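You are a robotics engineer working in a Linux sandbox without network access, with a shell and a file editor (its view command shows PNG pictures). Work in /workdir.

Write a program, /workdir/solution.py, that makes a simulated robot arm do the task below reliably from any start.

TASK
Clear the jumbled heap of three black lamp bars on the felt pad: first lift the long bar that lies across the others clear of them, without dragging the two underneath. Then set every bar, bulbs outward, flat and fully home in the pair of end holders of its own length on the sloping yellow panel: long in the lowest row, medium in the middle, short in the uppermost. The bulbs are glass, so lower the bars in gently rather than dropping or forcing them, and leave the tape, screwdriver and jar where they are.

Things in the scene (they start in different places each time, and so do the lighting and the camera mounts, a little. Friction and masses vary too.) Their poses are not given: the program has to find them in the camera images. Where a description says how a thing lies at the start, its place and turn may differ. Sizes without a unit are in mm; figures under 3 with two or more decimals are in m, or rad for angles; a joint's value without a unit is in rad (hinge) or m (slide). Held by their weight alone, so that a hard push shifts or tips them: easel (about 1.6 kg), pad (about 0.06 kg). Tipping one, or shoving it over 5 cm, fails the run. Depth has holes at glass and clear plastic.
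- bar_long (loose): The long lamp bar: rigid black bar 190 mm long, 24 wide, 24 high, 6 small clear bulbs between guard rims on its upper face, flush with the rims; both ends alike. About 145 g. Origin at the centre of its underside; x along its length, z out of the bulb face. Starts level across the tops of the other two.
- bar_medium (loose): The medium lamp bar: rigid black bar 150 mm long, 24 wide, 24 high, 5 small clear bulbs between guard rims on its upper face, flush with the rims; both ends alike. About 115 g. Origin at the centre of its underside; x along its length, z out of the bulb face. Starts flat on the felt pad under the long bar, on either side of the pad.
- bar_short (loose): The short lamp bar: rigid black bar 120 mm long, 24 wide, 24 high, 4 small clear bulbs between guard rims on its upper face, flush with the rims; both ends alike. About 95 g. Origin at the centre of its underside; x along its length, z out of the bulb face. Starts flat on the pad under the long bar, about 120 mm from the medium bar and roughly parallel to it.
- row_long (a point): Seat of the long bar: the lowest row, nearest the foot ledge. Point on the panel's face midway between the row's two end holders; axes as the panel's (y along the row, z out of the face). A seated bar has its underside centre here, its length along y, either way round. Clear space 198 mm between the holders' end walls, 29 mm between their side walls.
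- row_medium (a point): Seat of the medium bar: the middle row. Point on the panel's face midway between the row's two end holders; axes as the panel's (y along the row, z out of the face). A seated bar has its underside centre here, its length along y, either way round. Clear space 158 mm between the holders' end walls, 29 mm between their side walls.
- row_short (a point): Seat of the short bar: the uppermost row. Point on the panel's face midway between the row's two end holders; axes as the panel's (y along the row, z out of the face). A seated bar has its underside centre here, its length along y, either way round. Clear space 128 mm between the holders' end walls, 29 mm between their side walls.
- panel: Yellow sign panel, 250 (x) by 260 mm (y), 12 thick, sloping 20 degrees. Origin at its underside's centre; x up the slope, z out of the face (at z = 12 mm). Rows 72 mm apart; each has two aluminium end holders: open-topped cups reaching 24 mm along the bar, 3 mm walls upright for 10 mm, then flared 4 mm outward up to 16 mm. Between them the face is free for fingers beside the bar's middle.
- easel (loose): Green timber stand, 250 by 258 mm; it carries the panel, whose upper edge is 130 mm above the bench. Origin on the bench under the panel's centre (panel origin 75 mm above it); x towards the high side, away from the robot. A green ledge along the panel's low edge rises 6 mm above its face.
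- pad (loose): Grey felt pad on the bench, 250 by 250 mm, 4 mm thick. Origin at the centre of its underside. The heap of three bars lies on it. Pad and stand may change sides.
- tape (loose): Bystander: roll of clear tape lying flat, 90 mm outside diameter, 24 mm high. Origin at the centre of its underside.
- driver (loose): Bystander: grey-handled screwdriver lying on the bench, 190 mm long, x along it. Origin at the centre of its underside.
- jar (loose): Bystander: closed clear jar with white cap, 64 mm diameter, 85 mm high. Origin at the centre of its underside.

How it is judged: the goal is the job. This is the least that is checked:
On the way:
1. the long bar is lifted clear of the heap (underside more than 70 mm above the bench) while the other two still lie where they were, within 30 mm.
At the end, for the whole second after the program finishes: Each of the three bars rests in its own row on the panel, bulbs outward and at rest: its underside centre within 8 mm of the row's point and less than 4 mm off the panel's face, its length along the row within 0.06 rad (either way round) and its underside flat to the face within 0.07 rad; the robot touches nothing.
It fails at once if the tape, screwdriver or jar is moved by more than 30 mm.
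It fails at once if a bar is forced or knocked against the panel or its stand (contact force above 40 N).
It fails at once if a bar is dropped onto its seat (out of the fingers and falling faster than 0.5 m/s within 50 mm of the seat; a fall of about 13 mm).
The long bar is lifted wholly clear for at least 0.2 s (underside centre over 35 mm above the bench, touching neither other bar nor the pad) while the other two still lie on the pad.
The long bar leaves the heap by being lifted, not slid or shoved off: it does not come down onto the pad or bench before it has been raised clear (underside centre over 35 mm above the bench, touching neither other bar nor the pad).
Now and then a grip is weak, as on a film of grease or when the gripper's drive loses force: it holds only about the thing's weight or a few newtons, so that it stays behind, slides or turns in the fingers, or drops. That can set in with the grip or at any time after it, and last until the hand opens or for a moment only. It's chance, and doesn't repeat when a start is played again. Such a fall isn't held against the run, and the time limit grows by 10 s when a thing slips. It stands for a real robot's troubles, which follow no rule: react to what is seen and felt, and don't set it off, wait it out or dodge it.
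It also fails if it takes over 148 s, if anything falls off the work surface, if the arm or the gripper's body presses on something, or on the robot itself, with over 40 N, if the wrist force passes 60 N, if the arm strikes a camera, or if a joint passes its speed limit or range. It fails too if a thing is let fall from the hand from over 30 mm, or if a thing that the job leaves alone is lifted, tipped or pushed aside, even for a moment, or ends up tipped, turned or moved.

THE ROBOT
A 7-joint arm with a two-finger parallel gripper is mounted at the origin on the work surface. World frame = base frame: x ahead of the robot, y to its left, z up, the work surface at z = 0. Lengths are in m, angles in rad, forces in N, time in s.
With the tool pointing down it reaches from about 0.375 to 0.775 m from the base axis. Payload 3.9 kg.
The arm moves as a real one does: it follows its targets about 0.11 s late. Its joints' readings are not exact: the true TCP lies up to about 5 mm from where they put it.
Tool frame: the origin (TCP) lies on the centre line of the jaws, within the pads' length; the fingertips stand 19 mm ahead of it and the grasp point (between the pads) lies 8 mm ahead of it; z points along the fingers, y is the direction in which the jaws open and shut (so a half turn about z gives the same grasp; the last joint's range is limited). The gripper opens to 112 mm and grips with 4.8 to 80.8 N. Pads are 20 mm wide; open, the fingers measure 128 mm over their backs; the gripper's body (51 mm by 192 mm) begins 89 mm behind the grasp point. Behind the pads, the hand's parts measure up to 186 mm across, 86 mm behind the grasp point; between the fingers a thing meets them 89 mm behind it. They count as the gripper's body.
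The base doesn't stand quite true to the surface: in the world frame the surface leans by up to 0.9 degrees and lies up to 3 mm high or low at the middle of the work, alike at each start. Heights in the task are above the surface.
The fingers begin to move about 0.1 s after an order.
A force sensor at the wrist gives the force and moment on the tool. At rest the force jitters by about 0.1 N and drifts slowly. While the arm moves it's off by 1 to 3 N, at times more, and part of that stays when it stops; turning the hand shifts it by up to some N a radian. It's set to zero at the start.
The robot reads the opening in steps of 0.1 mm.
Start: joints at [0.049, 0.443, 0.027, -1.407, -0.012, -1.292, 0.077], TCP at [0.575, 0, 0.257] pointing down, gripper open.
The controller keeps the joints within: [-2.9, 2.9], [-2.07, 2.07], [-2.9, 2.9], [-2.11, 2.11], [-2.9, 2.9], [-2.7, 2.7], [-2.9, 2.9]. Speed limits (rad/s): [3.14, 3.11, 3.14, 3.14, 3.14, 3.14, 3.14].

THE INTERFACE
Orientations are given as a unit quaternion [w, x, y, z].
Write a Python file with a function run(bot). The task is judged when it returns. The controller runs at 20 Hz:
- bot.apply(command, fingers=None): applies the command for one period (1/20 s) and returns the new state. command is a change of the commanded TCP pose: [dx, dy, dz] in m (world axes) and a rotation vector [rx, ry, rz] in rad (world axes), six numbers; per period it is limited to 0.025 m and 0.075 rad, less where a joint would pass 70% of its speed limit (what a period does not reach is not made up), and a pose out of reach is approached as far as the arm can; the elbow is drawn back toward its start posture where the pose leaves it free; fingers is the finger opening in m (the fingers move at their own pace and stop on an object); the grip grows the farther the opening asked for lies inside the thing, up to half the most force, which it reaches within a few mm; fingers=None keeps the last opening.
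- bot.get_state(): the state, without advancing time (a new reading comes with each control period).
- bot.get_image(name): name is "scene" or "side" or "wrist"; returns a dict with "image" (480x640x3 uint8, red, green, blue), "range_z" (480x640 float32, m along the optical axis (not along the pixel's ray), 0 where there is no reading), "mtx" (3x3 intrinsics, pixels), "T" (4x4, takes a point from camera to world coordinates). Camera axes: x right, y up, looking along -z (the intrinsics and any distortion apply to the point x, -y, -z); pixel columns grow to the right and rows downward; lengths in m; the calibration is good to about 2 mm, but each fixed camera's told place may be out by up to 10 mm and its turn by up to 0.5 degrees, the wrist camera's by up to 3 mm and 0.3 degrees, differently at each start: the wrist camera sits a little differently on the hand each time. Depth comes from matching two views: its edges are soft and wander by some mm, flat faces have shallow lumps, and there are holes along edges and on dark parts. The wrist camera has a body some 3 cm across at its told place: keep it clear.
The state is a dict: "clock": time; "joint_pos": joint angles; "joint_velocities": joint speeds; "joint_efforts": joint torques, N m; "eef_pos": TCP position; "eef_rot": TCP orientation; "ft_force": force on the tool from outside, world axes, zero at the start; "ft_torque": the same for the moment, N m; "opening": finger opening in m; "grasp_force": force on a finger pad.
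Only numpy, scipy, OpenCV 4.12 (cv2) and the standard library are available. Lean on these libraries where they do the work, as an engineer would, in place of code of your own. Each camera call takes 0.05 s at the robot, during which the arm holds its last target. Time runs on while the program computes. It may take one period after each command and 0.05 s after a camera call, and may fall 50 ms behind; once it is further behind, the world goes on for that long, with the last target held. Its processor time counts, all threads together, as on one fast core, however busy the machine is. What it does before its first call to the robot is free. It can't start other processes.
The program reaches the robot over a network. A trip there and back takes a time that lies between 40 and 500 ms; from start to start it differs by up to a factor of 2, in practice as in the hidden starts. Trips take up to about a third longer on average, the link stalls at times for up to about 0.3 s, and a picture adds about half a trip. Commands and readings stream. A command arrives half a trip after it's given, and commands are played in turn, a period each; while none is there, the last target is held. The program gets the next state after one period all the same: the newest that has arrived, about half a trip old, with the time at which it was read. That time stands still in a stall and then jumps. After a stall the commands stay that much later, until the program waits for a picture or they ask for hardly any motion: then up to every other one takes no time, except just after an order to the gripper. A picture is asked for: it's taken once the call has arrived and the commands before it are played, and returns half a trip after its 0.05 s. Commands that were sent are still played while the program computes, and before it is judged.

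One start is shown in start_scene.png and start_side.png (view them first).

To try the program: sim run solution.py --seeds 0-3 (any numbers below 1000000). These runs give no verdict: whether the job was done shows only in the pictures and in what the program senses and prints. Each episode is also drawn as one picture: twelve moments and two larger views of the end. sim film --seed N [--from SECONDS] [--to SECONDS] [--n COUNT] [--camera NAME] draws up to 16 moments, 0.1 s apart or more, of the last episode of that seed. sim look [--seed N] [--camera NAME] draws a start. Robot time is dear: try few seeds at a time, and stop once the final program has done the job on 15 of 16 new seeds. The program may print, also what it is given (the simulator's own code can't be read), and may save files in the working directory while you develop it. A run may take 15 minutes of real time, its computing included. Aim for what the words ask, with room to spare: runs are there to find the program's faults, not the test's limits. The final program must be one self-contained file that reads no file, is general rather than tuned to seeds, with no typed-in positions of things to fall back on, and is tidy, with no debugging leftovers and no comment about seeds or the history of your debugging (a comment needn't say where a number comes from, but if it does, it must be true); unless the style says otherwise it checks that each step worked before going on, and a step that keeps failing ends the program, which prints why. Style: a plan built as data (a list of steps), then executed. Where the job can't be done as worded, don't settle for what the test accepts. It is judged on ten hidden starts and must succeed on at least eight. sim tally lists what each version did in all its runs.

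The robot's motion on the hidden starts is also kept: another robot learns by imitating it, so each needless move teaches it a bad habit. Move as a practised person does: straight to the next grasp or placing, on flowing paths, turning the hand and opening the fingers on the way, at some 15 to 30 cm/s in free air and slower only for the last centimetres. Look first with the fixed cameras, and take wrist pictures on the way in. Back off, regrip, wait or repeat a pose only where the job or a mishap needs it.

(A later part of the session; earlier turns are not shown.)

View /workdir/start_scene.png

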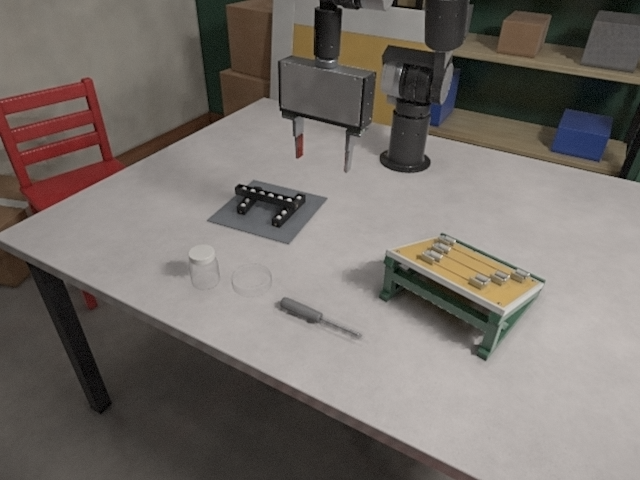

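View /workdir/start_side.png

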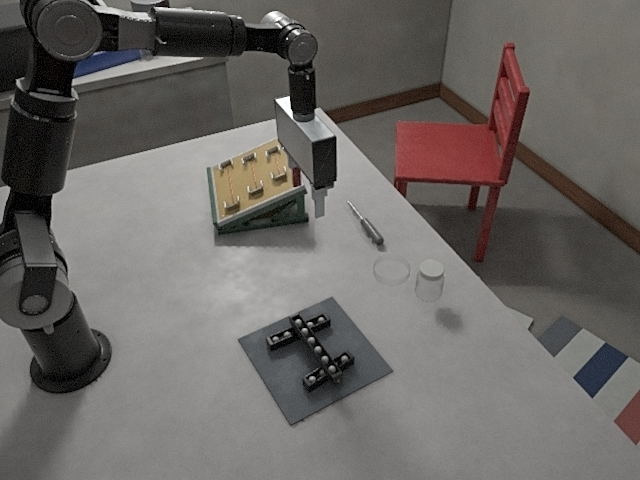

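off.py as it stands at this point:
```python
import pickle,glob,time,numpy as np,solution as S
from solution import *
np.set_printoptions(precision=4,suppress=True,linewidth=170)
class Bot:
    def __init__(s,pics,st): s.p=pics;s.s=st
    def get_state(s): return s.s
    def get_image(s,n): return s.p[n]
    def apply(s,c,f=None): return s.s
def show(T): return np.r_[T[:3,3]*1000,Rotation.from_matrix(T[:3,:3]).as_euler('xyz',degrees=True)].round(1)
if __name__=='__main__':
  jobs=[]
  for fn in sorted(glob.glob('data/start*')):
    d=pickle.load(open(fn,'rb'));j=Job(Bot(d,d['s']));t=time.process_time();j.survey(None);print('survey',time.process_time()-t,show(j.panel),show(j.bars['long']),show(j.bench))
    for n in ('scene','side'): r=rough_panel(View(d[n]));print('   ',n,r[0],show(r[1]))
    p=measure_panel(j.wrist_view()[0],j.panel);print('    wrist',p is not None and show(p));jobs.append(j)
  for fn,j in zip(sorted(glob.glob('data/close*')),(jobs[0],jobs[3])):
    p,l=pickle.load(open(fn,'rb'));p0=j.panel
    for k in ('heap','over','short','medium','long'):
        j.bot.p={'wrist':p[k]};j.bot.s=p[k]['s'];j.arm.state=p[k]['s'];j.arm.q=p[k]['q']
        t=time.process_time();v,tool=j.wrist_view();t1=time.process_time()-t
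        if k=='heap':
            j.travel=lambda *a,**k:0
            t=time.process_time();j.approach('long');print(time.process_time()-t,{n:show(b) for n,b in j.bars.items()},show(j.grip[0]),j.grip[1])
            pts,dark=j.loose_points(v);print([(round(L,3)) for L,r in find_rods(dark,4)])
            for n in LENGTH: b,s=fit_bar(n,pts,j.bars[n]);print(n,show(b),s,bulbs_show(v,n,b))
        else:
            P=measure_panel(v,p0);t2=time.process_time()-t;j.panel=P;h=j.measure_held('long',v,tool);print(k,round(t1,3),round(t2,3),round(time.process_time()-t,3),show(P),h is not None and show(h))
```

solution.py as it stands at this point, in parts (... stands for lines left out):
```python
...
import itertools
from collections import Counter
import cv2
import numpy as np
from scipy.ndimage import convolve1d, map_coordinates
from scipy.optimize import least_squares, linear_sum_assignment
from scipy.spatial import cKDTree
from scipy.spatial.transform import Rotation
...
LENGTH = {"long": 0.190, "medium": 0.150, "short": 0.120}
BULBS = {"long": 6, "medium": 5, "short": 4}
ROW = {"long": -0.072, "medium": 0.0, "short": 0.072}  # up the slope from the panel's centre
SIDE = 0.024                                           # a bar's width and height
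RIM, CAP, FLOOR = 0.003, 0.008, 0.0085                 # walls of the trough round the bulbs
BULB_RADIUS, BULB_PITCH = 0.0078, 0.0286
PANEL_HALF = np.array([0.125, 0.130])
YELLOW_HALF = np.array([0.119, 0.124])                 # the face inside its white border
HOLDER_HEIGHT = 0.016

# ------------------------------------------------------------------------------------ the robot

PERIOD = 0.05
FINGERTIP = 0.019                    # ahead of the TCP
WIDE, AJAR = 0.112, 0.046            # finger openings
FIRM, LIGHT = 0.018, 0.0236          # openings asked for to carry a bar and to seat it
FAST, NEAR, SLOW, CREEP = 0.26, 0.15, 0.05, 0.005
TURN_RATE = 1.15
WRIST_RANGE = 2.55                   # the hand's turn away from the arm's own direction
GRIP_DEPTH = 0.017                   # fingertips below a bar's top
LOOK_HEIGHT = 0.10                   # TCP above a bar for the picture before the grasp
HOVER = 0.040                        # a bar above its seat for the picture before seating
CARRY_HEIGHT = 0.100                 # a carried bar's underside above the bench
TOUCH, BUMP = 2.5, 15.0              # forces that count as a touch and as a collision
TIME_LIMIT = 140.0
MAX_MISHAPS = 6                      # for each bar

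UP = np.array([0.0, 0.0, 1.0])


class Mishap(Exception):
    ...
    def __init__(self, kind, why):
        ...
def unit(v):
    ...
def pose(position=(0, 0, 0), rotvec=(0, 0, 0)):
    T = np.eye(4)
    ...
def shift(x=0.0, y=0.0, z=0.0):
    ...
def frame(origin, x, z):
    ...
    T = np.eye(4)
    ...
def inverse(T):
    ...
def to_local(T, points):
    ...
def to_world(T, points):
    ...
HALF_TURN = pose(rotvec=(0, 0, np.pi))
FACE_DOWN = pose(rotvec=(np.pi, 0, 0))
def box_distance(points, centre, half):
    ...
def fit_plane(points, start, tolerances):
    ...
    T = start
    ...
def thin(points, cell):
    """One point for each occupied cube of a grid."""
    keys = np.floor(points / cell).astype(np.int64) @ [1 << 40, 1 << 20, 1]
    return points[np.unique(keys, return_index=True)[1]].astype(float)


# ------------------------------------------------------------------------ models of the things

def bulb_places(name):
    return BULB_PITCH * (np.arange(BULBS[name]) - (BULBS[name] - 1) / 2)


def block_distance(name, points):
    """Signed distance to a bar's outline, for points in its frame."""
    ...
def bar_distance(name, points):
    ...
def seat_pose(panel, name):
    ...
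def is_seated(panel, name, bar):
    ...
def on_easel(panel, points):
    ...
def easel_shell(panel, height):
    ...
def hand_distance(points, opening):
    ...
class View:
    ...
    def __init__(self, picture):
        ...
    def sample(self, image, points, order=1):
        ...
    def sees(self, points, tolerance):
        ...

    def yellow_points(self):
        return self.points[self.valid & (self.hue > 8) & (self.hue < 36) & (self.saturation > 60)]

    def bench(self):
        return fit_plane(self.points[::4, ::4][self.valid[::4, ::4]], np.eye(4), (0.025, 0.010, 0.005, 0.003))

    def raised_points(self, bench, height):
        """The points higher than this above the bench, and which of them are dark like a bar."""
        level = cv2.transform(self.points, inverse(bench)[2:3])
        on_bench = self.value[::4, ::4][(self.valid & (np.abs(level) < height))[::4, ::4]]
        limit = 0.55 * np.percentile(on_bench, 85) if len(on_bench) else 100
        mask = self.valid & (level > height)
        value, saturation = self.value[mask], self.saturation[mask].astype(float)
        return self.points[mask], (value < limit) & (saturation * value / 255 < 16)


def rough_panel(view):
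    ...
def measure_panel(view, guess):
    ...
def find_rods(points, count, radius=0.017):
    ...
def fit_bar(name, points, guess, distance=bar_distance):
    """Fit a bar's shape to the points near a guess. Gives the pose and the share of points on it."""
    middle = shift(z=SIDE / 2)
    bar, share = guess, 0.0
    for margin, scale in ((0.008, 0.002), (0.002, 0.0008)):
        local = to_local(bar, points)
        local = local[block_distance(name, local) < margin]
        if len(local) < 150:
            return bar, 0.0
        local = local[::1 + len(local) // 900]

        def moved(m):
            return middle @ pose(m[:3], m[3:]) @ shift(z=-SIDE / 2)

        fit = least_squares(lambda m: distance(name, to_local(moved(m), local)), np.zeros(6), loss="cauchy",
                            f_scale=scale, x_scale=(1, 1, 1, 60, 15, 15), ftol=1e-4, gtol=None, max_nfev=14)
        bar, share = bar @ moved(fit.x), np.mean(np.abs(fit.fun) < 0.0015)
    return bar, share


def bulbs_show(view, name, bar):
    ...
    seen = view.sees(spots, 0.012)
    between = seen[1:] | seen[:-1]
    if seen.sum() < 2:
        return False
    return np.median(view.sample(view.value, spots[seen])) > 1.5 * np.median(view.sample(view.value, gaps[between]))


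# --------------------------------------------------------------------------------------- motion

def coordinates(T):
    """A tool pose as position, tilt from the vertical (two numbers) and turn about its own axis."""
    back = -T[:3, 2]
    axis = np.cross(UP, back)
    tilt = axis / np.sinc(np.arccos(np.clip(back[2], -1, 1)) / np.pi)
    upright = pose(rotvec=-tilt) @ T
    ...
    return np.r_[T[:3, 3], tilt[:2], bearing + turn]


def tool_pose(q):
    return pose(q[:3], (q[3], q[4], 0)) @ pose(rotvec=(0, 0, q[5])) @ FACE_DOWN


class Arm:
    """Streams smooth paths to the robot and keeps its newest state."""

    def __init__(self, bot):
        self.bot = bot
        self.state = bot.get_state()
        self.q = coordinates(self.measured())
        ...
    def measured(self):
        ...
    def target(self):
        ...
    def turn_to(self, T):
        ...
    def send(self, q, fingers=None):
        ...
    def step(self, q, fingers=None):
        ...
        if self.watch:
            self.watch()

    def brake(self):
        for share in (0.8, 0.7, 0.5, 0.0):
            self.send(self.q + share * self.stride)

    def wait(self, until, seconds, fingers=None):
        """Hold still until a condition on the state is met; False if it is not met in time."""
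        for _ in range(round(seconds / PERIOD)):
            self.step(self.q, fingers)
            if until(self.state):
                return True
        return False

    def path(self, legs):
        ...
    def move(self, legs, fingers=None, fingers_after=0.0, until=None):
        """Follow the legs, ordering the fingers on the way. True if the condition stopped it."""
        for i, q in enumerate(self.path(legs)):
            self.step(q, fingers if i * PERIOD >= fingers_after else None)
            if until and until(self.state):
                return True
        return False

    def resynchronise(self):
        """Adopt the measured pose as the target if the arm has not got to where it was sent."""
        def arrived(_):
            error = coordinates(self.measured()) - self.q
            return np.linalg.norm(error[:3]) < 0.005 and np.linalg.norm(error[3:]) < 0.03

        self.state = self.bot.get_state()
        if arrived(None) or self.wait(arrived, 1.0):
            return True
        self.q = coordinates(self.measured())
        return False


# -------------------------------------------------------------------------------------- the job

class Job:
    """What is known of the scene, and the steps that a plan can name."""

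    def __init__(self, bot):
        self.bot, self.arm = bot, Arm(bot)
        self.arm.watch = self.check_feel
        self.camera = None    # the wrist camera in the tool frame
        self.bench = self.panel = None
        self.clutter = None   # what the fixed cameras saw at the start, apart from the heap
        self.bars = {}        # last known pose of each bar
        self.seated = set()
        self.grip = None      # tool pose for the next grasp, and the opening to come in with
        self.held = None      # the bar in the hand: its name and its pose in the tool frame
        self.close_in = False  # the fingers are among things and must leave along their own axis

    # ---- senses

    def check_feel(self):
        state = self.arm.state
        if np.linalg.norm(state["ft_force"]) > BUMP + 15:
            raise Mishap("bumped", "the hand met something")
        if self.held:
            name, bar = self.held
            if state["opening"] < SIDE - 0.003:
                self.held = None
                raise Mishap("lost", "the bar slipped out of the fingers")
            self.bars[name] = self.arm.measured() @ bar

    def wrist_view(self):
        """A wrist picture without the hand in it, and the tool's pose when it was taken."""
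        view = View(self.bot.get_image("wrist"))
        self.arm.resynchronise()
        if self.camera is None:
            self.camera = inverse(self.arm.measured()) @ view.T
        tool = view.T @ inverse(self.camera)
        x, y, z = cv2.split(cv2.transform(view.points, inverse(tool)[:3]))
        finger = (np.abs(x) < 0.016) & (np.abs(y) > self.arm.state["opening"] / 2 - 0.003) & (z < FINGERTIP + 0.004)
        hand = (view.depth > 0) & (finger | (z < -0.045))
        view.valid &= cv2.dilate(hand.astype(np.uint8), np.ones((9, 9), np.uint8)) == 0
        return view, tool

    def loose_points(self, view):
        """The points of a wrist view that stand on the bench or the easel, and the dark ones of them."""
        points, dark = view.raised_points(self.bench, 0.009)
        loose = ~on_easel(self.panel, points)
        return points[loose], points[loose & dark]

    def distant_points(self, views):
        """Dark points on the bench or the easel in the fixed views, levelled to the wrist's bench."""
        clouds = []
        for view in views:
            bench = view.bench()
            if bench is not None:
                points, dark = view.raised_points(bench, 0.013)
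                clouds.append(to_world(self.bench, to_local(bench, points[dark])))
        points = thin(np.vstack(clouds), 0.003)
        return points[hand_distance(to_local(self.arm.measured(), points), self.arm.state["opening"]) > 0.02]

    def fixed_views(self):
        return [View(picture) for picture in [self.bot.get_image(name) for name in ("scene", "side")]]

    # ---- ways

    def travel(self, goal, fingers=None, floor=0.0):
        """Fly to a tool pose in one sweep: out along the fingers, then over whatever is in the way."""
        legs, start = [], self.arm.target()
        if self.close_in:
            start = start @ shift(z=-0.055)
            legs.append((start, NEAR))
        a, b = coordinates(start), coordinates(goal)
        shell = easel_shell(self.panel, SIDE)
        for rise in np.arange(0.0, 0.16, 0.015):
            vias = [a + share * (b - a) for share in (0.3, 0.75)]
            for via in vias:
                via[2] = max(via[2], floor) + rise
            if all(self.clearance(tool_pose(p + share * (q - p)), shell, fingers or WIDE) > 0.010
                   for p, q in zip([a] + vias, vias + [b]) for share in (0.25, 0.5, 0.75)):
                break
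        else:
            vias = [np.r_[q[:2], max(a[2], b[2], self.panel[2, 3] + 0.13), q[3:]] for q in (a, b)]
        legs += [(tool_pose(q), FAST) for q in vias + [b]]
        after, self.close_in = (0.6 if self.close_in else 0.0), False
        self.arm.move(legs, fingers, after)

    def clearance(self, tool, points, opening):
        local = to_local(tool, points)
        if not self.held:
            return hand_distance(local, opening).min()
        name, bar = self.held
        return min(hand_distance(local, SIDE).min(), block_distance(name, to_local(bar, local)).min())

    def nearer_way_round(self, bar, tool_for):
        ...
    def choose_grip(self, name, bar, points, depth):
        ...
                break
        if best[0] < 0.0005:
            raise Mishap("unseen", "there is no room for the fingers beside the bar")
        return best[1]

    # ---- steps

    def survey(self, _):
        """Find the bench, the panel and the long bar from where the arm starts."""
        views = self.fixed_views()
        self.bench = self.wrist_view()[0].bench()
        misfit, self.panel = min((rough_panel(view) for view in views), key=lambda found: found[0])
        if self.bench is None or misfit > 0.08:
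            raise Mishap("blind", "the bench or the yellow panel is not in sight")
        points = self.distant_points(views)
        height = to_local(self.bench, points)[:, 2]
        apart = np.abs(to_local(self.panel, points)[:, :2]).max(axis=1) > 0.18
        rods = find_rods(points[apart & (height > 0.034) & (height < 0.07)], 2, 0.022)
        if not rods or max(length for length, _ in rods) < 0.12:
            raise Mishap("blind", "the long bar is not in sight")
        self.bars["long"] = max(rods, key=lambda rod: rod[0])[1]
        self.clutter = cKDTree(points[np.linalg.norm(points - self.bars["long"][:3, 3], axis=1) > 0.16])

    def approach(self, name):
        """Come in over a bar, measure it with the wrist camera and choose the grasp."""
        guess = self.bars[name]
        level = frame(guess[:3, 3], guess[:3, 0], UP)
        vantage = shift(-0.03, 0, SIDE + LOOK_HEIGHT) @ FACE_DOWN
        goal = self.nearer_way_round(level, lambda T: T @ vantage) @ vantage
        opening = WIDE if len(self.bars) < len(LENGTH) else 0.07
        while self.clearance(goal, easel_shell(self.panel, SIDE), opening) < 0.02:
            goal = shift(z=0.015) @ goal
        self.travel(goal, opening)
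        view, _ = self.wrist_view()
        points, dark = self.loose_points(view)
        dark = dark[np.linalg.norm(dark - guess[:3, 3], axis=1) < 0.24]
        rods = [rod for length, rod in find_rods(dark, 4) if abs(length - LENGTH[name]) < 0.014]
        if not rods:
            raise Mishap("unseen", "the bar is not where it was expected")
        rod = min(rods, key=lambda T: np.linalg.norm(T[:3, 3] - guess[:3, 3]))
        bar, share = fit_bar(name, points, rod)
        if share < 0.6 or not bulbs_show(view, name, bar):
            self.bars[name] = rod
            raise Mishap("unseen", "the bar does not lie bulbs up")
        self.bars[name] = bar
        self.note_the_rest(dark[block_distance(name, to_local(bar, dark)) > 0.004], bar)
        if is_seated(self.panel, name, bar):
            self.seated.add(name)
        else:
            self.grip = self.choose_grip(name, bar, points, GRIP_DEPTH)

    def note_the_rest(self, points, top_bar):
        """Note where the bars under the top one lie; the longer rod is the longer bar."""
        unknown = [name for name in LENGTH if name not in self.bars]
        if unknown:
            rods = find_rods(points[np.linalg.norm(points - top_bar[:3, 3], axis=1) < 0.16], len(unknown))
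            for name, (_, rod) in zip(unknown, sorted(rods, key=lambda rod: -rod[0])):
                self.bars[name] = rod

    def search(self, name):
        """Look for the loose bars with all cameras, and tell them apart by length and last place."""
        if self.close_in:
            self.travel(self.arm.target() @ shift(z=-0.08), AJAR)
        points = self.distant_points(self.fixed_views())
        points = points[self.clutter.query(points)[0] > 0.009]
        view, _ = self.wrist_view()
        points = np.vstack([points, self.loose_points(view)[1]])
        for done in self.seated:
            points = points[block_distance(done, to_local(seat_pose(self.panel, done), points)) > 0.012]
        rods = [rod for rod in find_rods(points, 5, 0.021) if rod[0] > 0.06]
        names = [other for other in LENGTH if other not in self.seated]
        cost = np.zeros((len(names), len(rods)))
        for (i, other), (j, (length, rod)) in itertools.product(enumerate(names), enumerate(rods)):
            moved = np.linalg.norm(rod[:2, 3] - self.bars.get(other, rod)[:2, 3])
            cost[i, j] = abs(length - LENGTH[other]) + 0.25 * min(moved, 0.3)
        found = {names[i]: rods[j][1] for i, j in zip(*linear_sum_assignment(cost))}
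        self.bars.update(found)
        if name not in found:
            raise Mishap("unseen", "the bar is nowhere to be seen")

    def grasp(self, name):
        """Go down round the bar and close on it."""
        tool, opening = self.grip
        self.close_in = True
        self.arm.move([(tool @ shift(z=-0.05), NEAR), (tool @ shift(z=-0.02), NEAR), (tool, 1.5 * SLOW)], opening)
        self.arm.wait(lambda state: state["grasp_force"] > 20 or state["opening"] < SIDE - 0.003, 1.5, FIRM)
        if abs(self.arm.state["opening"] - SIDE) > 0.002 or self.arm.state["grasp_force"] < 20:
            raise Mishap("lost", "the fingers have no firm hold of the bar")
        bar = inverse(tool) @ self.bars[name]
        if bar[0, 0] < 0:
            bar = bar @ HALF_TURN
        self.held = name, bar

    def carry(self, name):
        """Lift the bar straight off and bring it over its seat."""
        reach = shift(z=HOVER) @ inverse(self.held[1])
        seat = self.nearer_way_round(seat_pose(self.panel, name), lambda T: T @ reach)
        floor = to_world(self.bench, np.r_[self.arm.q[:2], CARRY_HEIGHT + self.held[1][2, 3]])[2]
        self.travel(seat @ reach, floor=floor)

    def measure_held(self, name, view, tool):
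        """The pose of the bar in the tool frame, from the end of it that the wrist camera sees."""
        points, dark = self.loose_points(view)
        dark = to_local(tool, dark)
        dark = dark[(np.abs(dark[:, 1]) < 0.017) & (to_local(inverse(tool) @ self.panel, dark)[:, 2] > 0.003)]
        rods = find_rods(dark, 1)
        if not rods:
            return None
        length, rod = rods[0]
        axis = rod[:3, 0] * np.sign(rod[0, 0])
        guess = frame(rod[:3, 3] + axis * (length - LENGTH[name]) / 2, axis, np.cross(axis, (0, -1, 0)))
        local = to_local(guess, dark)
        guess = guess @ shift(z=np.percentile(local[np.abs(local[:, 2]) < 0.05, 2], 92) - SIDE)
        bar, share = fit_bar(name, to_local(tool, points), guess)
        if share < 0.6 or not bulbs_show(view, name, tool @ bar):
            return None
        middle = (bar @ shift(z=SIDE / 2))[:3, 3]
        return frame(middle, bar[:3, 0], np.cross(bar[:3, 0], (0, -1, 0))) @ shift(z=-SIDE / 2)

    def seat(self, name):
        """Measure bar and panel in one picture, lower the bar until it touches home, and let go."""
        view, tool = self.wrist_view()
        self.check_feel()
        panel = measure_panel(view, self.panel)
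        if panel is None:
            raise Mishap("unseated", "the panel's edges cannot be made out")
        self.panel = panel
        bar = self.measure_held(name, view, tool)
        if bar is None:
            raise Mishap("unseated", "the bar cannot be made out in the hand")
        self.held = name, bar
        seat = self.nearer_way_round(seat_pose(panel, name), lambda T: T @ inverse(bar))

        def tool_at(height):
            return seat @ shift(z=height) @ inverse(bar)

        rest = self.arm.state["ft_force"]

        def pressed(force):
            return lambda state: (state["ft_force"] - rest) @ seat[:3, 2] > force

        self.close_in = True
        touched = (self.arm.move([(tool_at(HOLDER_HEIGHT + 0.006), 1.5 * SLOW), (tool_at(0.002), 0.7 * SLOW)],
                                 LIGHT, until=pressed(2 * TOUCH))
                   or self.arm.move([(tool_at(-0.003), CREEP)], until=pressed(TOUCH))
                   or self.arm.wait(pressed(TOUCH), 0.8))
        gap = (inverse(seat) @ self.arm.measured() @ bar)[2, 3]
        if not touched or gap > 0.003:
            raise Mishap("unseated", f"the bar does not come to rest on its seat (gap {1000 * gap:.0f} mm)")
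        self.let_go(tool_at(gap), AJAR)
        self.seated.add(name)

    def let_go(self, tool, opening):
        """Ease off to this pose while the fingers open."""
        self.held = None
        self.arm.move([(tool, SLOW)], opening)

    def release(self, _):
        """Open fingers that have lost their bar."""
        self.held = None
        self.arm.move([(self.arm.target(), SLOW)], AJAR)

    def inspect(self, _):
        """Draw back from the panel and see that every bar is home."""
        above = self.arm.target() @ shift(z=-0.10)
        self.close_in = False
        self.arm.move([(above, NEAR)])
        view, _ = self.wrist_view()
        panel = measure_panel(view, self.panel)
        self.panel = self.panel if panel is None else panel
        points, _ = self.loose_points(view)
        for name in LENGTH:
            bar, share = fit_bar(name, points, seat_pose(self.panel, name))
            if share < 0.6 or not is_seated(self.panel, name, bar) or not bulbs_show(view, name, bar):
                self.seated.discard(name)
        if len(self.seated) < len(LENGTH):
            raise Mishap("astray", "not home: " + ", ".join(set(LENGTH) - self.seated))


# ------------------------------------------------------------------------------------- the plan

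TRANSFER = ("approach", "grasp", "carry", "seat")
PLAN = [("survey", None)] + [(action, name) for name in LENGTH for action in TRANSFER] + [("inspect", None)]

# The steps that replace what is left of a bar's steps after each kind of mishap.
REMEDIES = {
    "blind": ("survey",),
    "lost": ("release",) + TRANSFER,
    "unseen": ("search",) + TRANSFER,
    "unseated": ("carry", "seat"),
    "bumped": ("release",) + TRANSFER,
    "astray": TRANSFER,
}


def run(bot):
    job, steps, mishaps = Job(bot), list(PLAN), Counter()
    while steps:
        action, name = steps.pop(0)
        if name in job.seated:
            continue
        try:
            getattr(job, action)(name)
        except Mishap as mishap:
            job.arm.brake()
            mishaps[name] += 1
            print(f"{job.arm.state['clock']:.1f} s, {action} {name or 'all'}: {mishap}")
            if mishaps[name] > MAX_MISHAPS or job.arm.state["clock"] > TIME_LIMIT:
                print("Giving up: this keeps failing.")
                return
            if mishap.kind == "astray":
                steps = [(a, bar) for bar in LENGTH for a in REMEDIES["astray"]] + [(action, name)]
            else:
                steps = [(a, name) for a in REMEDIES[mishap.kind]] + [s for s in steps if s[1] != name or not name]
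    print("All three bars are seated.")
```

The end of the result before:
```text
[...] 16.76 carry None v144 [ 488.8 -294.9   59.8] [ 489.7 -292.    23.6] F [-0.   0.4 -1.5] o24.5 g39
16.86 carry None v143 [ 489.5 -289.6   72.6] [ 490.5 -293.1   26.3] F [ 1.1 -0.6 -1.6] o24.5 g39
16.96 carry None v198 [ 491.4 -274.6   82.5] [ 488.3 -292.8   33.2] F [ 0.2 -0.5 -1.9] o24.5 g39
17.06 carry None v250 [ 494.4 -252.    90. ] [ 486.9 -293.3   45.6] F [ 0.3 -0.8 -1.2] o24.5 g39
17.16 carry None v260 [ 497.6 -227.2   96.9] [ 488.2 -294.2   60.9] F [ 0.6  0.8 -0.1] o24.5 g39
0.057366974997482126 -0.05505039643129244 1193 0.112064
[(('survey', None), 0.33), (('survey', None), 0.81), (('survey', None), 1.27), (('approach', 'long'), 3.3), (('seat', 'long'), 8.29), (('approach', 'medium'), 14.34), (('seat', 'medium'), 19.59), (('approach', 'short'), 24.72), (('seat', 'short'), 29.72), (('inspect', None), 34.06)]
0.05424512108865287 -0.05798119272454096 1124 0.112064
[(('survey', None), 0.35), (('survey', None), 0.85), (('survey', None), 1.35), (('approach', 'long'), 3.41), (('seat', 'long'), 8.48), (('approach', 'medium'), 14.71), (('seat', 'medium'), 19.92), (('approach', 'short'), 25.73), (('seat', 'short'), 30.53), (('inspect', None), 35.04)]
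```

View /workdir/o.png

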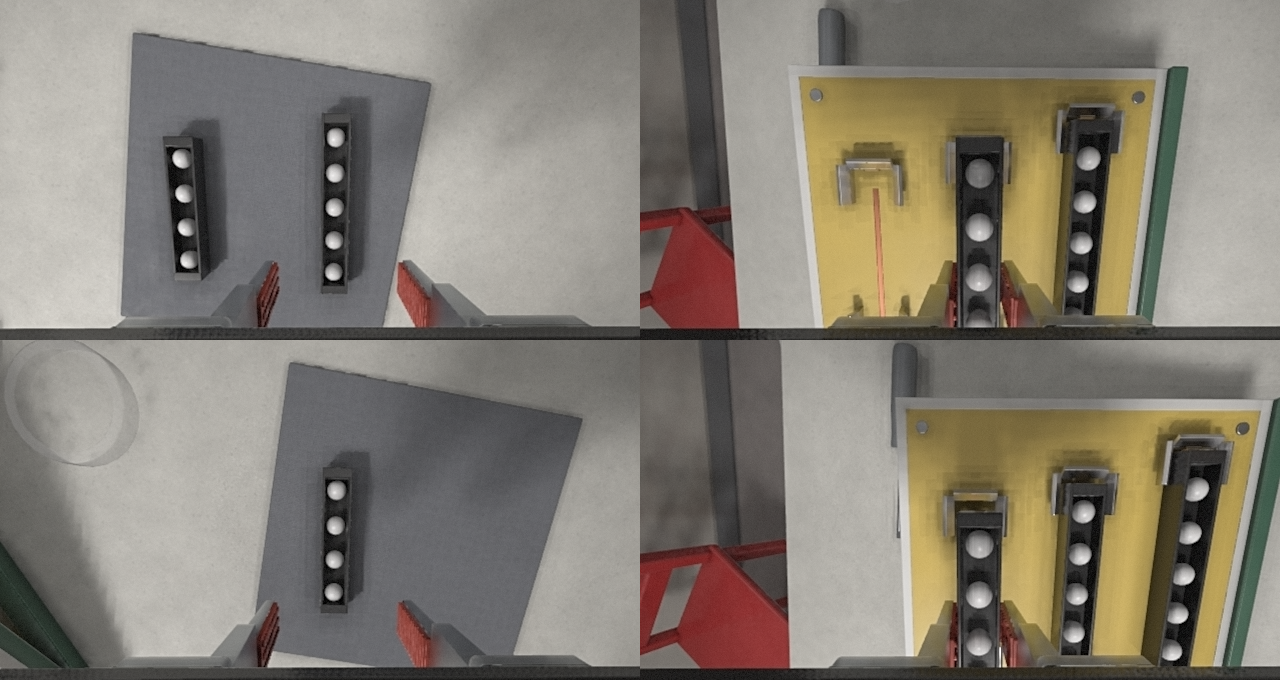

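```bash
cd /workdir; python3 - <<'E'
s=open('solution.py').read()
def rep(a,b):
    global s
    assert s.count(a)==1,(s.count(a),a);s=s.replace(a,b)
def between(a,b,new):
    global s
    i=s.index(a);j=s.index(b,i);s=s[:i]+new+s[j:]
between("FAST, NEAR","TIME_LIMIT",'''FAST, NEAR, SLOW, CREEP = 0.26, 0.15, 0.045, 0.004
TURN_RATE = 1.15
WRIST_RANGE = 2.55                   # the hand's turn away from the arm's own direction
GRIP_DEPTH, ROLL_DEPTH = 0.016, 0.010  # fingertips below a bar's top, to carry it and to roll it
ROLL_TILT = 0.86                     # past the balance point of a bar standing on its edge
LOOK_HEIGHT = 0.10                   # TCP above a bar for the picture before the grasp
HOVER = 0.040                        # a bar above its seat for the picture before seating
CARRY_HEIGHT = 0.100                 # a carried bar's underside above the bench
TOUCH, BUMP = 3.0, 32.0              # forces that count as a touch and as a collision
''')
rep('''def bulb_places(name):''','''def rolled(bar, angle):
    """A bar's pose after a roll about its own middle line."""
    return bar @ pose((0, 0, SIDE / 2), (angle, 0, 0)) @ shift(z=-SIDE / 2)


def bulb_places(name):''')
rep('''    def raised_points(self, bench, height):''','''    def correct(self, move):
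        """Move the camera, and all it sees, by this much."""
        self.T = shift(*move) @ self.T
        self.points += np.float32(move)

    def raised_points(self, bench, height):''')
rep('''    middle = shift(z=SIDE / 2)
    bar, share = guess, 0.0
''','''    def moved(m):
        return shift(z=SIDE / 2) @ pose(m[:3], m[3:]) @ shift(z=-SIDE / 2)

    bar, share = guess, 0.0
''')
rep('''
        def moved(m):
            return middle @ pose(m[:3], m[3:]) @ shift(z=-SIDE / 2)

''','')
rep('''# --------------------------------------------------------------------------------------- motion
''','''def measure_bar(view, name, points, rod):
    """A lying bar's pose with z out of its uppermost face, and whether that is the bulb face."""
    starts = [rolled(rod, angle) for angle in (0, 0.45, -0.45)]
    fits = []
    for start in starts:
        bar, share = fit_bar(name, points, start)
        if bar[2, 2] > 0.7 and bulbs_show(view, name, bar):
            if share > 0.85:
                return bar, True
            fits.append((bar, share, True))
    fits += [(*fit_bar(name, points, start, block_distance), False) for start in starts]
    bar, share, upright = max(fits, key=lambda fit: fit[1])
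    if share < 0.55:
        return None, False
    return max((rolled(bar, i * np.pi / 2) for i in range(4)), key=lambda T: T[2, 2]), upright


# --------------------------------------------------------------------------------------- motion
''')
between("    def wait(self","    def path(",'''    def wait(self, until, seconds, fingers=None, drift=(0, 0, 0)):
        """Stay, or drift slowly, until a condition on the state is met; False if it is not met in time."""
        for _ in range(round(seconds / PERIOD)):
            self.step(self.q + PERIOD * np.r_[drift, 0, 0, 0], fingers)
            if until(self.state):
                return True
        return False

''')
between("    def resynchronise","# -------------------------------------------------------------------------------------- the job",'''    def lower(self, legs, normal):
        """Follow the legs, with a grip light enough to yield, until a surface pushes back."""
        rest = self.state["ft_force"]

        def touching(state):
            return (state["ft_force"] - rest) @ normal > TOUCH

        return self.move(legs, LIGHT, until=touching) or self.wait(touching, 0.8)

    def resynchronise(self):
        """Adopt the measured pose as the target if the arm does not get to where it was sent."""
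        def arrived(_):
            error = coordinates(self.measured()) - self.q
            return np.linalg.norm(error[:3]) < 0.008 and np.linalg.norm(error[3:]) < 0.04

        self.state = self.bot.get_state()
        if not arrived(self.state) and not self.wait(arrived, 1.0):
            self.q = coordinates(self.measured())


''')
between("class Job:","    def loose_points",'''class Job:
    """What is known of the scene, and the steps that a plan can name."""

    def __init__(self, bot):
        self.bot, self.arm = bot, Arm(bot)
        self.arm.watch = self.check_feel
        self.mount = None      # the wrist camera's told pose in the tool frame
        self.mount_error = 0.0  # how far it truly sits from there, along the jaws' travel
        self.bench = self.panel = None
        self.clutter = None    # what the fixed cameras saw at the start, apart from the heap
        self.bars = {}         # where each bar last lay
        self.seated = set()
        self.grip = None       # tool pose for the next grasp, and the opening to come in with
        self.bulb_side = None  # which way a toppled bar's bulbs face
        self.held = None       # the bar in the hand: its name and its pose in the tool frame
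        self.close_in = False  # the fingers are among things and must leave along their own axis

    # ---- senses

    def check_feel(self):
        """Raise a Mishap if the hand has run into something or has lost its bar."""
        if self.held and self.arm.state["opening"] < SIDE - 0.003:
            (name, bar), self.held = self.held, None
            where = self.arm.measured() @ bar
            for place in (self.bars[name], seat_pose(self.panel, name)):
                if np.linalg.norm((where - place)[:2, 3]) < 0.05:
                    self.bars[name] = place
                    raise Mishap("slipped", "the bar slipped out of the fingers")
            self.bars[name] = where
            raise Mishap("unseen", "the bar fell on the way")
        if np.linalg.norm(self.arm.state["ft_force"]) > BUMP:
            raise Mishap("jammed" if self.held else "bumped", "the hand met something")

    def calibrate_mount(self, view):
        """Place the wrist camera on the resting hand, by the open pads that it sees."""
        tool = self.arm.measured()
        self.mount = inverse(tool) @ view.T
        x, y, z = to_local(tool, view.points[200:340][view.depth[200:340] > 0]).T
        pads = (np.abs(x) < 0.006) & (z > -0.03) & (z < 0.005) & (np.abs(np.abs(y) - WIDE / 2) < 0.006)
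        left, right = y[pads & (y > 0)], y[pads & (y < 0)]
        if min(len(left), len(right)) > 50:
            self.mount_error = -(np.median(left) + np.median(right)) / 2

    def wrist_view(self):
        """A wrist picture without the hand in it, and the tool's pose when it was taken."""
        view = View(self.bot.get_image("wrist"))
        self.arm.resynchronise()
        if self.mount is None:
            self.calibrate_mount(view)
        tool = view.T @ inverse(self.mount)
        view.correct(self.mount_error * tool[:3, 1])
        x, y, z = cv2.split(cv2.transform(view.points, inverse(tool)[:3]))
        finger = (np.abs(x) < 0.016) & (np.abs(y) > self.arm.state["opening"] / 2 - 0.002) & (z < FINGERTIP + 0.004)
        hand = (view.depth > 0) & (finger | (z < -0.045))
        view.valid &= cv2.dilate(hand.astype(np.uint8), np.ones((9, 9), np.uint8)) == 0
        return view, tool

''')
rep("view.points[200:340][view.depth[200:340] > 0]","view.points[(view.depth > 0.1) & (view.depth < 0.21)]")
between("    def distant_points","    def fixed_views",'''    def distant_points(self, views):
        """The raised points of the fixed views, levelled to the wrist's bench, and the dark ones of them."""
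        clouds, darks = [np.empty((0, 3))], [np.empty(0, bool)]
        for view in views:
            bench = view.bench()
            if bench is not None:
                points, dark = view.raised_points(bench, 0.013)
                clouds.append(to_world(self.bench, to_local(bench, points)))
                darks.append(dark)
        points, dark = np.vstack(clouds), np.concatenate(darks)
        apart = hand_distance(to_local(self.arm.measured(), points), self.arm.state["opening"]) > 0.02
        return points[apart], points[apart & dark]

''')
rep("after, self.close_in = (0.6 if self.close_in else 0.0), False","after, self.close_in = (0.6 if self.close_in and not self.held else 0.0), False")
between("    def survey(self","    def note_the_rest",'''    def survey(self, _):
        """Find the bench, the panel and the long bar from where the arm starts."""
        views = self.fixed_views()
        wrist, _ = self.wrist_view()
        self.bench = wrist.bench()
        misfit, rough = min((rough_panel(view) for view in views), key=lambda found: found[0])
        if self.bench is None or misfit > 0.08:
            raise Mishap("blind", "the bench or the yellow panel is not in sight")
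        self.panel = rough
        self.update_panel(wrist)
        points, dark = self.distant_points(views)
        height = to_local(self.bench, dark)[:, 2]
        apart = np.abs(to_local(self.panel, dark)[:, :2]).max(axis=1) > 0.18
        rods = find_rods(dark[apart & (height > 0.034) & (height < 0.07)], 2, 0.022)
        if not rods or max(length for length, _ in rods) < 0.12:
            raise Mishap("blind", "the long bar is not in sight")
        self.bars["long"] = max(rods, key=lambda rod: rod[0])[1]
        self.clutter = cKDTree(thin(points[np.linalg.norm(points - self.bars["long"][:3, 3], axis=1) > 0.16], 0.004))

    def approach(self, name):
        """Come in over a bar, measure it with the wrist camera and choose the grasp."""
        if name not in self.bars:
            raise Mishap("unseen", "the bar was hidden in the heap")
        guess = self.bars[name]
        vantage = shift(-0.03, 0, SIDE + LOOK_HEIGHT) @ FACE_DOWN
        goal = self.nearer_way_round(frame(guess[:3, 3], guess[:3, 0], UP), lambda T: T @ vantage) @ vantage
        opening = WIDE if len(self.bars) < len(LENGTH) else 0.07
        while self.clearance(goal, easel_shell(self.panel, SIDE), opening) < 0.02:
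            goal = shift(z=0.015) @ goal
        self.travel(goal, opening)
        view, _ = self.wrist_view()
        points, dark = self.loose_points(view)
        dark = self.without_seated(dark[np.linalg.norm(dark - guess[:3, 3], axis=1) < 0.24], 0.004)
        rods = [rod for length, rod in find_rods(dark, 4) if abs(length - 0.003 - LENGTH[name]) < 0.014]
        if not rods:
            raise Mishap("unseen", "the bar is not where it was expected")
        rod = min(rods, key=lambda T: np.linalg.norm(T[:3, 3] - guess[:3, 3]))
        bar, upright = measure_bar(view, name, points, rod)
        if bar is None:
            raise Mishap("unseen", "what lies there has not the bar's shape")
        self.bars[name] = bar
        self.note_the_rest(dark[block_distance(name, to_local(bar, dark)) > 0.004], bar)
        if upright and is_seated(self.panel, name, bar):
            self.seated.add(name)
            return
        self.grip = self.choose_grip(name, bar, points, GRIP_DEPTH if upright else ROLL_DEPTH)
        if not upright:
            raise Mishap("toppled", "the bar does not lie bulbs up")

''')
rep('''    def fixed_views(self):''','''    def without_seated(self, points, margin):
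        for name in self.seated:
            points = points[block_distance(name, to_local(seat_pose(self.panel, name), points)) > margin]
        return points

    def update_panel(self, view):
        """Measure the panel afresh; False if too little of it shows."""
        panel = measure_panel(view, self.panel)
        if panel is not None:
            self.panel = panel
        return panel is not None

    def fixed_views(self):''')
between("    def search(self","        names = [other",'''    def search(self, name):
        """Look for the loose bars with all cameras, and tell them apart by length and last place."""
        if self.close_in:
            self.back_off(name)
        _, points = self.distant_points(self.fixed_views())
        points = self.without_seated(points[self.clutter.query(points)[0] > 0.009], 0.015)
        points = np.vstack([points, self.without_seated(self.loose_points(self.wrist_view()[0])[1], 0.005)])
        rods = [rod for rod in find_rods(points, 5, 0.021) if rod[0] > 0.06]
''')
between("    def grasp(self","    def measure_held",'''    def grasp(self, name):
        """Go down round the bar and close on it, easing upward so as not to lean on what is under it."""
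        tool, opening = self.grip
        self.close_in = True
        self.arm.move([(tool @ shift(z=-0.05), NEAR), (tool @ shift(z=-0.018), 0.8 * NEAR), (tool, SLOW)], opening)
        self.arm.wait(lambda state: state["grasp_force"] > 20 or state["opening"] < SIDE - 0.003,
                      1.5, FIRM, drift=-CREEP * tool[:3, 2])
        if abs(self.arm.state["opening"] - SIDE) > 0.003 or self.arm.state["grasp_force"] < 20:
            raise Mishap("slipped", "the fingers have no firm hold of the bar")
        bar = inverse(tool) @ self.bars[name]
        self.held = name, bar if bar[0, 0] > 0 else bar @ HALF_TURN

    def carry(self, name):
        """Lift the bar straight off and bring it over its seat."""
        reach = shift(z=HOVER) @ inverse(self.held[1])
        seat = self.nearer_way_round(seat_pose(self.panel, name), lambda T: T @ reach)
        self.travel(seat @ reach, FIRM, self.carry_floor())

''')
rep('''    def clearance(self, tool''','''    def carry_floor(self):
        return to_world(self.bench, np.r_[self.arm.q[:2], CARRY_HEIGHT + self.held[1][2, 3]])[2]

    def clearance(self, tool''')
between("    def seat(self","# ------------------------------------------------------------------------------------- the plan",'''    def seat(self, name):
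        """Measure bar and panel in one picture, lower the bar until it touches home, and let go."""
        view, tool = self.wrist_view()
        self.check_feel()
        if not self.update_panel(view):
            raise Mishap("unseated", "the panel's edges cannot be made out")
        bar = self.measure_held(name, view, tool)
        if bar is None:
            raise Mishap("unseated", "the bar cannot be made out in the hand")
        self.held = name, bar
        seat = self.nearer_way_round(seat_pose(self.panel, name), lambda T: T @ inverse(bar))

        def tool_at(height):
            return seat @ shift(z=height) @ inverse(bar)

        self.close_in = True
        descent = ((HOLDER_HEIGHT + 0.006, 1.5 * SLOW), (0.006, 0.7 * SLOW), (0.002, 3 * CREEP), (-0.003, CREEP))
        touched = self.arm.lower([(tool_at(height), speed) for height, speed in descent], seat[:3, 2])
        gap = (inverse(seat) @ self.arm.measured() @ bar)[2, 3]
        if not touched or gap > 0.003:
            raise Mishap("unseated", f"the bar does not come to rest on its seat (gap {1000 * gap:.0f} mm)")
        self.let_go(tool_at(gap), AJAR)
        self.bars[name] = seat
        self.seated.add(name)

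    def let_go(self, tool, opening):
        """Ease off to this pose while the fingers open."""
        self.held = None
        self.arm.send(coordinates(tool), opening)
        self.arm.wait(lambda state: False, 0.25)

    def inspect(self, _):
        """Draw back from the panel and see that every bar is home."""
        height = to_local(self.panel, self.arm.q[:3])[2]
        self.close_in = False
        self.arm.move([(self.arm.target() @ shift(z=min(height - SIDE - LOOK_HEIGHT, 0)), NEAR)])
        view, _ = self.wrist_view()
        self.update_panel(view)
        points, _ = self.loose_points(view)
        for name in LENGTH:
            bar, share = fit_bar(name, points, seat_pose(self.panel, name))
            if share < 0.6 or not is_seated(self.panel, name, bar) or not bulbs_show(view, name, bar):
                self.seated.discard(name)
        if len(self.seated) < len(LENGTH):
            raise Mishap("astray", "not home: " + ", ".join(set(LENGTH) - self.seated))

    # ---- steps for mishaps

    def release(self, _):
        """Open fingers that have no proper hold."""
        self.let_go(self.arm.target(), self.grip[1])

    def back_off(self, _):
        """Withdraw along the fingers, whatever the force that is still felt."""
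        for q in self.arm.path([(self.arm.target() @ shift(z=-0.05), NEAR)]):
            self.arm.send(q)
        self.arm.wait(lambda state: False, 0.0)
        self.close_in = False

    def peek(self, name):
        """Look at one flank of a toppled bar: the bulbs are either there or are taken to be opposite."""
        bar = self.nearer_way_round(self.bars[name], lambda T: T @ FACE_DOWN)
        vantage = shift(-0.03, 0, SIDE + LOOK_HEIGHT) @ FACE_DOWN
        shell = easel_shell(self.panel, SIDE)

        def merit(side):
            tool = rolled(bar, 0.65 * side) @ vantage
            return min(self.clearance(tool, shell, WIDE), 0.06) + 0.1 * reach_margin(tool) - 0.03 * tool[2, 2]

        side = max((1, -1), key=merit)
        self.travel(rolled(bar, 0.65 * side) @ vantage)
        flank = rolled(bar, side * np.pi / 2)
        self.bulb_side = flank[:3, 2] * (1 if bulbs_show(self.wrist_view()[0], name, flank) else -1)

    def roll(self, name):
        """Stand a toppled bar on its edge on free bench, tilted so that it settles bulbs up."""
        bar = self.held[1]
        side = np.sign((self.grip[0] @ bar)[:3, 1] @ self.bulb_side)
        on_edge = pose(rotvec=(side * ROLL_TILT, 0, 0)) @ shift(y=side * SIDE / 2) @ inverse(bar)
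        site = self.free_site(name, on_edge)
        self.travel(site @ shift(z=0.03) @ on_edge, FIRM, self.carry_floor())
        self.bars[name], self.close_in = site, True
        descent = ((0.012, SLOW), (0.007, 3 * CREEP), (-0.005, CREEP))
        self.arm.lower([(site @ shift(z=height) @ on_edge, speed) for height, speed in descent], site[:3, 2])
        self.let_go(shift(z=0.0005) @ self.arm.measured(), SIDE + 0.006)
        self.arm.move([(self.arm.target() @ shift(z=-0.02), SLOW)])

    def free_site(self, name, on_edge):
        """The nearest place on the bench with room for the bar and for the hand that leans over it."""
        things = [self.clutter.data[self.clutter.data[:, 2] < 0.12], easel_shell(self.panel, SIDE)]
        for other in set(self.bars) - self.seated - {name}:
            things.append(to_world(self.bars[other], np.linspace(-0.5, 0.5, 15)[:, None] * (LENGTH[other], 0, 0)
                                   + (0, 0, SIDE / 2)))
        things = thin(np.vstack(things), 0.012)
        sites = [self.bench @ pose(rotvec=(0, 0, bearing)) @ pose((radius, 0, 0), (0, 0, turn))
                 for radius in (0.44, 0.48, 0.52) for bearing in np.arange(-0.9, 0.91, 0.1)
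                 for turn in np.arange(-1.6, 1.61, 0.4)]
        sites.sort(key=lambda T: np.linalg.norm(T[:3, 3] - self.arm.q[:3]) + 0.05 * self.arm.turn_to(T @ on_edge))
        for site in sites:
            if reach_margin(site @ on_edge) > 0.08 and self.clearance(site @ on_edge, things, SIDE) > 0.045:
                return site
        raise Mishap("stuck", "there is no free place to roll the bar over")


''')
rep("        self.arm.wait(lambda state: False, 0.0)\n","")
rep('''class Arm:''','''def reach_margin(tool):
    """How far inside the arm's reach the wrist stays for this tool pose."""
    radius = np.linalg.norm((tool @ shift(z=-WRIST_LENGTH))[:2, 3])
    return min(radius - REACH[0], REACH[1] - radius)


class Arm:''')
rep("FINGERTIP = 0.019 ","REACH, WRIST_LENGTH = (0.375, 0.775), 0.3\nFINGERTIP = 0.019 ")
between("REMEDIES = {","def run(bot)",'''REMEDIES = {
    "blind": ("survey",),
    "slipped": ("release",) + TRANSFER,
    "unseen": ("search",) + TRANSFER,
    "toppled": ("peek", "grasp", "roll") + TRANSFER,
    "unseated": ("carry", "seat"),
    "jammed": ("back_off", "carry", "seat"),
    "bumped": ("back_off",) + TRANSFER,
    "astray": TRANSFER,
}


''')
rep('if mishaps[name] > MAX_MISHAPS or','if mishap.kind not in REMEDIES or mishaps[name] > MAX_MISHAPS or')
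open('solution.py','w').write(s)
E
sed -i 's/j.travel=lambda \*a,\*\*k:0/j.travel=lambda *a,**k:0/' off.py; OMP_NUM_THREADS=1 python3 off.py | cut -c1-170 | grep -v '^ '; cat solution.py tail.py > dev.py; sim run dev.py --seeds 2-7
```

```text
survey 0.069006063 [ 616.7 -207.6   80.6    0.7  -19.2   -2.7] [617.  243.9  25.4   0.   -1.  107.5] [ 0.1 -0.1  6.3  0.9  0.8  0. ]
survey 0.05660568599999993 [ 590.3 -272.9   81.8    0.6  -19.1   -9.9] [609.1 278.1  28.1  -0.    0.5 -97.6] [ 0.1 -0.1  8.7  1.   0.9  0. ]
survey 0.04995234100000001 [539.5 299.4  85.5   0.3 -19.2 -13.2] [ 634.5 -217.4   19.7    0.     0.9  -92.2] [ 0.  -0.   4.   0.3  0.7  0. ]
survey 0.05525174700000002 [573.6 225.9  86.1   1.  -19.4   6.2] [ 509.1 -238.5   17.2    0.    -0.8 -139. ] [ 0.1 -0.1  5.8  0.8  0.9  0. ]
0.06626925499999992 {'long': array([611.6, 249.2,  28.1,   0.2,  -0.7, 108.6]), 'medium': array([ 611.6,  315.7,    4.1,    0. ,   -0. , -179.9]), 'short': array([ 611.2,
[np.float64(0.192), np.float64(0.152), np.float64(0.122), np.float64(0.135)]
long [611.7 249.2  28.1  -0.6  -0.7 108.5] 0.9453302961275627 True
medium [ 611.8  316.6    5.     0.4   -0.4 -175.5] 0.9140845070422535 True
short [ 610.6  194.8    3.7   -2.5   -0.6 -179.9] 0.9215155615696887 True
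over 0.007 0.016 0.056 [ 618.3 -202.2   79.7    1.   -19.3   -2.9] [  16.9    0.3   26.5 -180.    -0.5   -0.2]
short 0.006 0.015 0.047 [ 619.1 -202.3   80.1    0.9  -19.3   -2.9] [  16.8    0.2   26.5 -180.    -0.4   -0.1]
medium 0.007 0.017 0.045 [ 618.5 -202.2   79.8    1.   -19.3   -2.8] [  16.8    0.3   26.5 -180.    -0.5   -0.2]
long 0.006 0.015 0.042 [ 618.4 -202.    79.8    1.   -19.3   -2.8] [  16.8    0.3   26.4 -180.    -0.5   -0.1]
0.06525375700000002 {'long': array([ 510.9, -239.5,   21.4,   -2.5,   -0.2, -139.1]), 'medium': array([ 491.4, -290.5,   -5.1,    0. ,   -1.6,  157.4]), 'short': array([ 
[np.float64(0.196), np.float64(0.154), np.float64(0.125), np.float64(0.172)]
long [ 510.8 -239.3   21.3   -3.7   -0.1 -139. ] 0.9318181818181818 True
medium [ 490.8 -291.5   -3.2   -3.3   -1.3  158.1] 0.9169719169719169 True
short [ 533.6 -174.3   -2.     2.5   -1.2  158.1] 0.9257990867579908 True
over 0.005 0.013 0.065 [576.  220.7  85.6   0.6 -19.3   6.4] False
short 0.006 0.015 0.062 [575.7 220.9  86.    0.6 -19.3   6.5] False
medium 0.006 0.014 0.067 [576.  220.9  85.8   0.6 -19.3   6.4] False
long 0.005 0.014 0.071 [576.4 220.7  85.7   0.6 -19.3   6.4] False
seed 2: ran (40.03 s, 0.44 s of it while the program computed)
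  peaks (forces smoothed over 0.04 s; joint_speed as a share of its limit): {'wrist_N': 17.14, 'joint_speed': 0.44}
  printed:
        6.2 grasp long F 1.9 
        9.3 carry long F 3.4 grip min 40
            held [-0.3, -0.1, 27.5, -180.0, 0.4, 0.5]
       12.8 seat long F 17.1 grip med 13
       18.3 grasp medium F 5.8 
       21.0 carry medium F 8.4 grip min 40
            held [0.7, 0.3, 25.6, 180.0, 0.1, -0.1]
       24.5 seat medium F 17.0 grip med 14
       30.4 grasp short F 3.7 
       33.5 carry short F 16.6 grip min 40
            held [0.6, 0.2, 26.8, -180.0, 0.2, 0.0]
       36.7 seat short F 6.9 grip med 30
            seat offset long [0.1, 0.0, -0.1, -2.2, 0.0, 0.2]
            seat offset medium [0.2, 0.7, -0.3, -1.7, -0.1, -0.6]
            seat offset short [0.3, -1.1, -0.2, -1.5, 0.1, -0.3]
       38.4 inspect None F 3.3 
    All three bars are seated.
    data/run_9466839.pkl
seed 3: ran (40.99 s, 0.45 s of it while the program computed)
  peaks (forces smoothed over 0.04 s; joint_speed as a share of its limit): {'wrist_N': 16.28, 'joint_speed': 0.43}
  printed:
        6.5 grasp long F 1.6 
        9.4 carry long F 4.0 grip min 40
            held [1.0, 0.2, 27.3, -180.0, -0.5, -0.0]
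       12.9 seat long F 15.7 grip med 13
       18.4 grasp medium F 3.5 
       21.1 carry medium F 12.5 grip min 40
            held [0.9, 0.1, 25.9, -180.0, 0.3, 0.5]
       24.7 seat medium F 15.7 grip med 13
       30.8 grasp short F 9.0 
       34.0 carry short F 18.3 grip min 40
            held [-0.0, 0.4, 26.5, 180.0, 0.3, -0.4]
       37.6 seat short F 16.4 grip med 13
            seat offset long [0.7, 0.4, -0.1, -2.7, 0.1, 0.2]
            seat offset medium [-0.3, -0.8, -0.3, -1.7, 0.0, 0.2]
            seat offset short [0.3, 0.2, -0.2, 3.5, -0.0, -0.4]
       39.3 inspect None F 16.8 
    All three bars are seated.
    data/run_9463900.pkl
seed 4: ran (45.92 s, 0.53 s of it while the program computed)
  peaks (forces smoothed over 0.04 s; joint_speed as a share of its limit): {'wrist_N': 17.77, 'joint_speed': 0.66}
  printed:
        7.0 grasp long F 7.5 
        9.6 carry long F 3.2 grip min 40
            held [-0.7, 0.0, 26.2, 180.0, -0.2, 0.1]
       13.4 seat long F 18.1 grip med 14
       18.7 grasp medium F 3.4 
       19.6 carry medium F 11.4 grip min 0
    19.8 s, carry medium: the bar slipped out of the fingers
       24.1 grasp medium F 1.5 
       26.4 carry medium F 3.7 grip min 40
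            held [-0.3, -0.1, 27.6, 180.0, 0.0, -0.1]
       30.1 seat medium F 17.1 grip med 14
       35.9 grasp short F 1.6 
       38.5 carry short F 3.5 grip min 40
            held [1.5, -0.2, 25.6, -180.0, 0.4, 0.2]
       42.4 seat short F 16.5 grip med 14
            seat offset long [2.0, 0.0, -0.2, -1.7, 0.1, 0.5]
            seat offset medium [0.4, -0.2, -0.3, -2.0, 0.1, -0.2]
            seat offset short [0.2, 1.0, -0.2, 6.1, -0.1, 0.5]
       44.3 inspect None F 16.7 
    All three bars are seated.
    data/run_9471358.pkl
seed 5: stopped at 44.00 s: the force at the wrist passed 60 N (44.0 s, 0.53 s of it while the program computed)
  peaks (forces smoothed over 0.04 s; joint_speed as a share of its limit): {'wrist_N': 60.24, 'joint_speed': 0.58}
  printed:
        7.1 grasp long F 6.7 
        9.8 carry long F 17.4 grip min 40
            held [-1.2, 0.6, 26.7, 180.0, -0.0, 0.0]
       13.6 seat long F 18.2 grip med 14
       19.2 grasp medium F 1.7 
       21.6 carry medium F 3.6 grip min 40
            held [0.3, 0.3, 27.9, -180.0, 0.2, 0.3]
       25.5 seat medium F 18.4 grip med 13
       31.5 grasp short F 7.2 
       34.4 carry short F 15.9 grip min 40
            held [-2.4, 5.8, 18.7, -179.0, -8.5, -6.5]
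       36.5 seat short F 5.0 grip med 26
    36.8 s, seat short: the bar does not come to rest on its seat (gap 22 mm)
       36.9 carry short F 32.3 grip min 29
    37.1 s, carry short: the hand met something
       38.4 carry short F 7.6 grip min 39
            held [-2.7, 5.3, 17.1, -176.9, -19.7, -9.1]
       40.4 seat short F 2.4 grip med 39
    40.6 s, seat short: the bar does not come to rest on its seat (gap 19 mm)
       41.5 carry short F 17.5 grip min 14
            held [0.4, 5.7, 4.6, -174.1, -39.6, -9.2]
       43.6 seat short F 13.0 grip med 17
    data/run_9468696.pkl
seed 6: ran (39.3 s, 0.5 s of it while the program computed)
  peaks (forces smoothed over 0.04 s; joint_speed as a share of its limit): {'wrist_N': 18.45, 'joint_speed': 0.7}
  printed:
        6.8 grasp long F 2.2 
        9.0 carry long F 3.9 grip min 40
            held [0.4, 0.0, 27.1, 180.0, -0.1, 0.1]
       12.7 seat long F 18.1 grip med 13
       18.4 grasp medium F 1.6 
       20.5 carry medium F 3.1 grip min 40
            held [-1.2, 0.5, 28.0, 180.0, 0.1, -0.2]
       24.3 seat medium F 18.0 grip med 13
       29.7 grasp short F 11.2 
       32.1 carry short F 14.2 grip min 40
            held [-0.3, 0.4, 26.2, 180.0, 0.4, -0.1]
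       35.7 seat short F 18.5 grip med 14
            seat offset long [-2.3, -1.3, -0.2, -1.9, 0.1, 0.3]
            seat offset medium [-1.4, -2.0, -0.3, -3.2, 0.1, -0.2]
            seat offset short [-1.1, -1.8, -0.2, -2.8, 0.1, -0.2]
       37.6 inspect None F 18.0 
    All three bars are seated.
    data/run_9486600.pkl
seed 7: ran (41.07 s, 0.42 s of it while the program computed)
  peaks (forces smoothed over 0.04 s; joint_speed as a share of its limit): {'wrist_N': 15.98, 'joint_speed': 0.41}
  printed:
        6.5 grasp long F 1.4 
        9.4 carry long F 3.1 grip min 40
            held [2.1, -0.1, 27.2, 180.0, -0.1, 0.3]
       13.1 seat long F 17.2 grip med 13
       18.8 grasp medium F 1.7 
       21.5 carry medium F 3.5 grip min 40
            held [-0.9, 0.3, 27.5, -180.0, -0.7, -0.2]
       25.0 seat medium F 16.3 grip med 13
       31.0 grasp short F 9.9 
       34.2 carry short F 3.0 grip min 40
            held [0.8, 0.1, 25.4, -180.0, 0.6, 0.5]
       37.7 seat short F 14.6 grip med 14
            seat offset long [0.0, -1.0, -0.2, -1.9, -0.1, 0.4]
            seat offset medium [0.1, -0.5, -0.4, -2.7, -0.0, -0.1]
            seat offset short [-0.4, 0.1, -0.2, 3.2, -0.1, 0.4]
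       39.4 inspect None F 15.4 
    All three bars are seated.
    data/run_9489412.pkl
seed 2 drawn, picture: /workdir/pics/film_15_2.png
seed 3 drawn, picture: /workdir/pics/film_15_3.png
seed 4 drawn, picture: /workdir/pics/film_15_4.png
seed 5 drawn, picture: /workdir/pics/film_15_5.png
seed 6 drawn, picture: /workdir/pics/film_15_6.png
seed 7 drawn, picture: /workdir/pics/film_15_7.png
6 run
```

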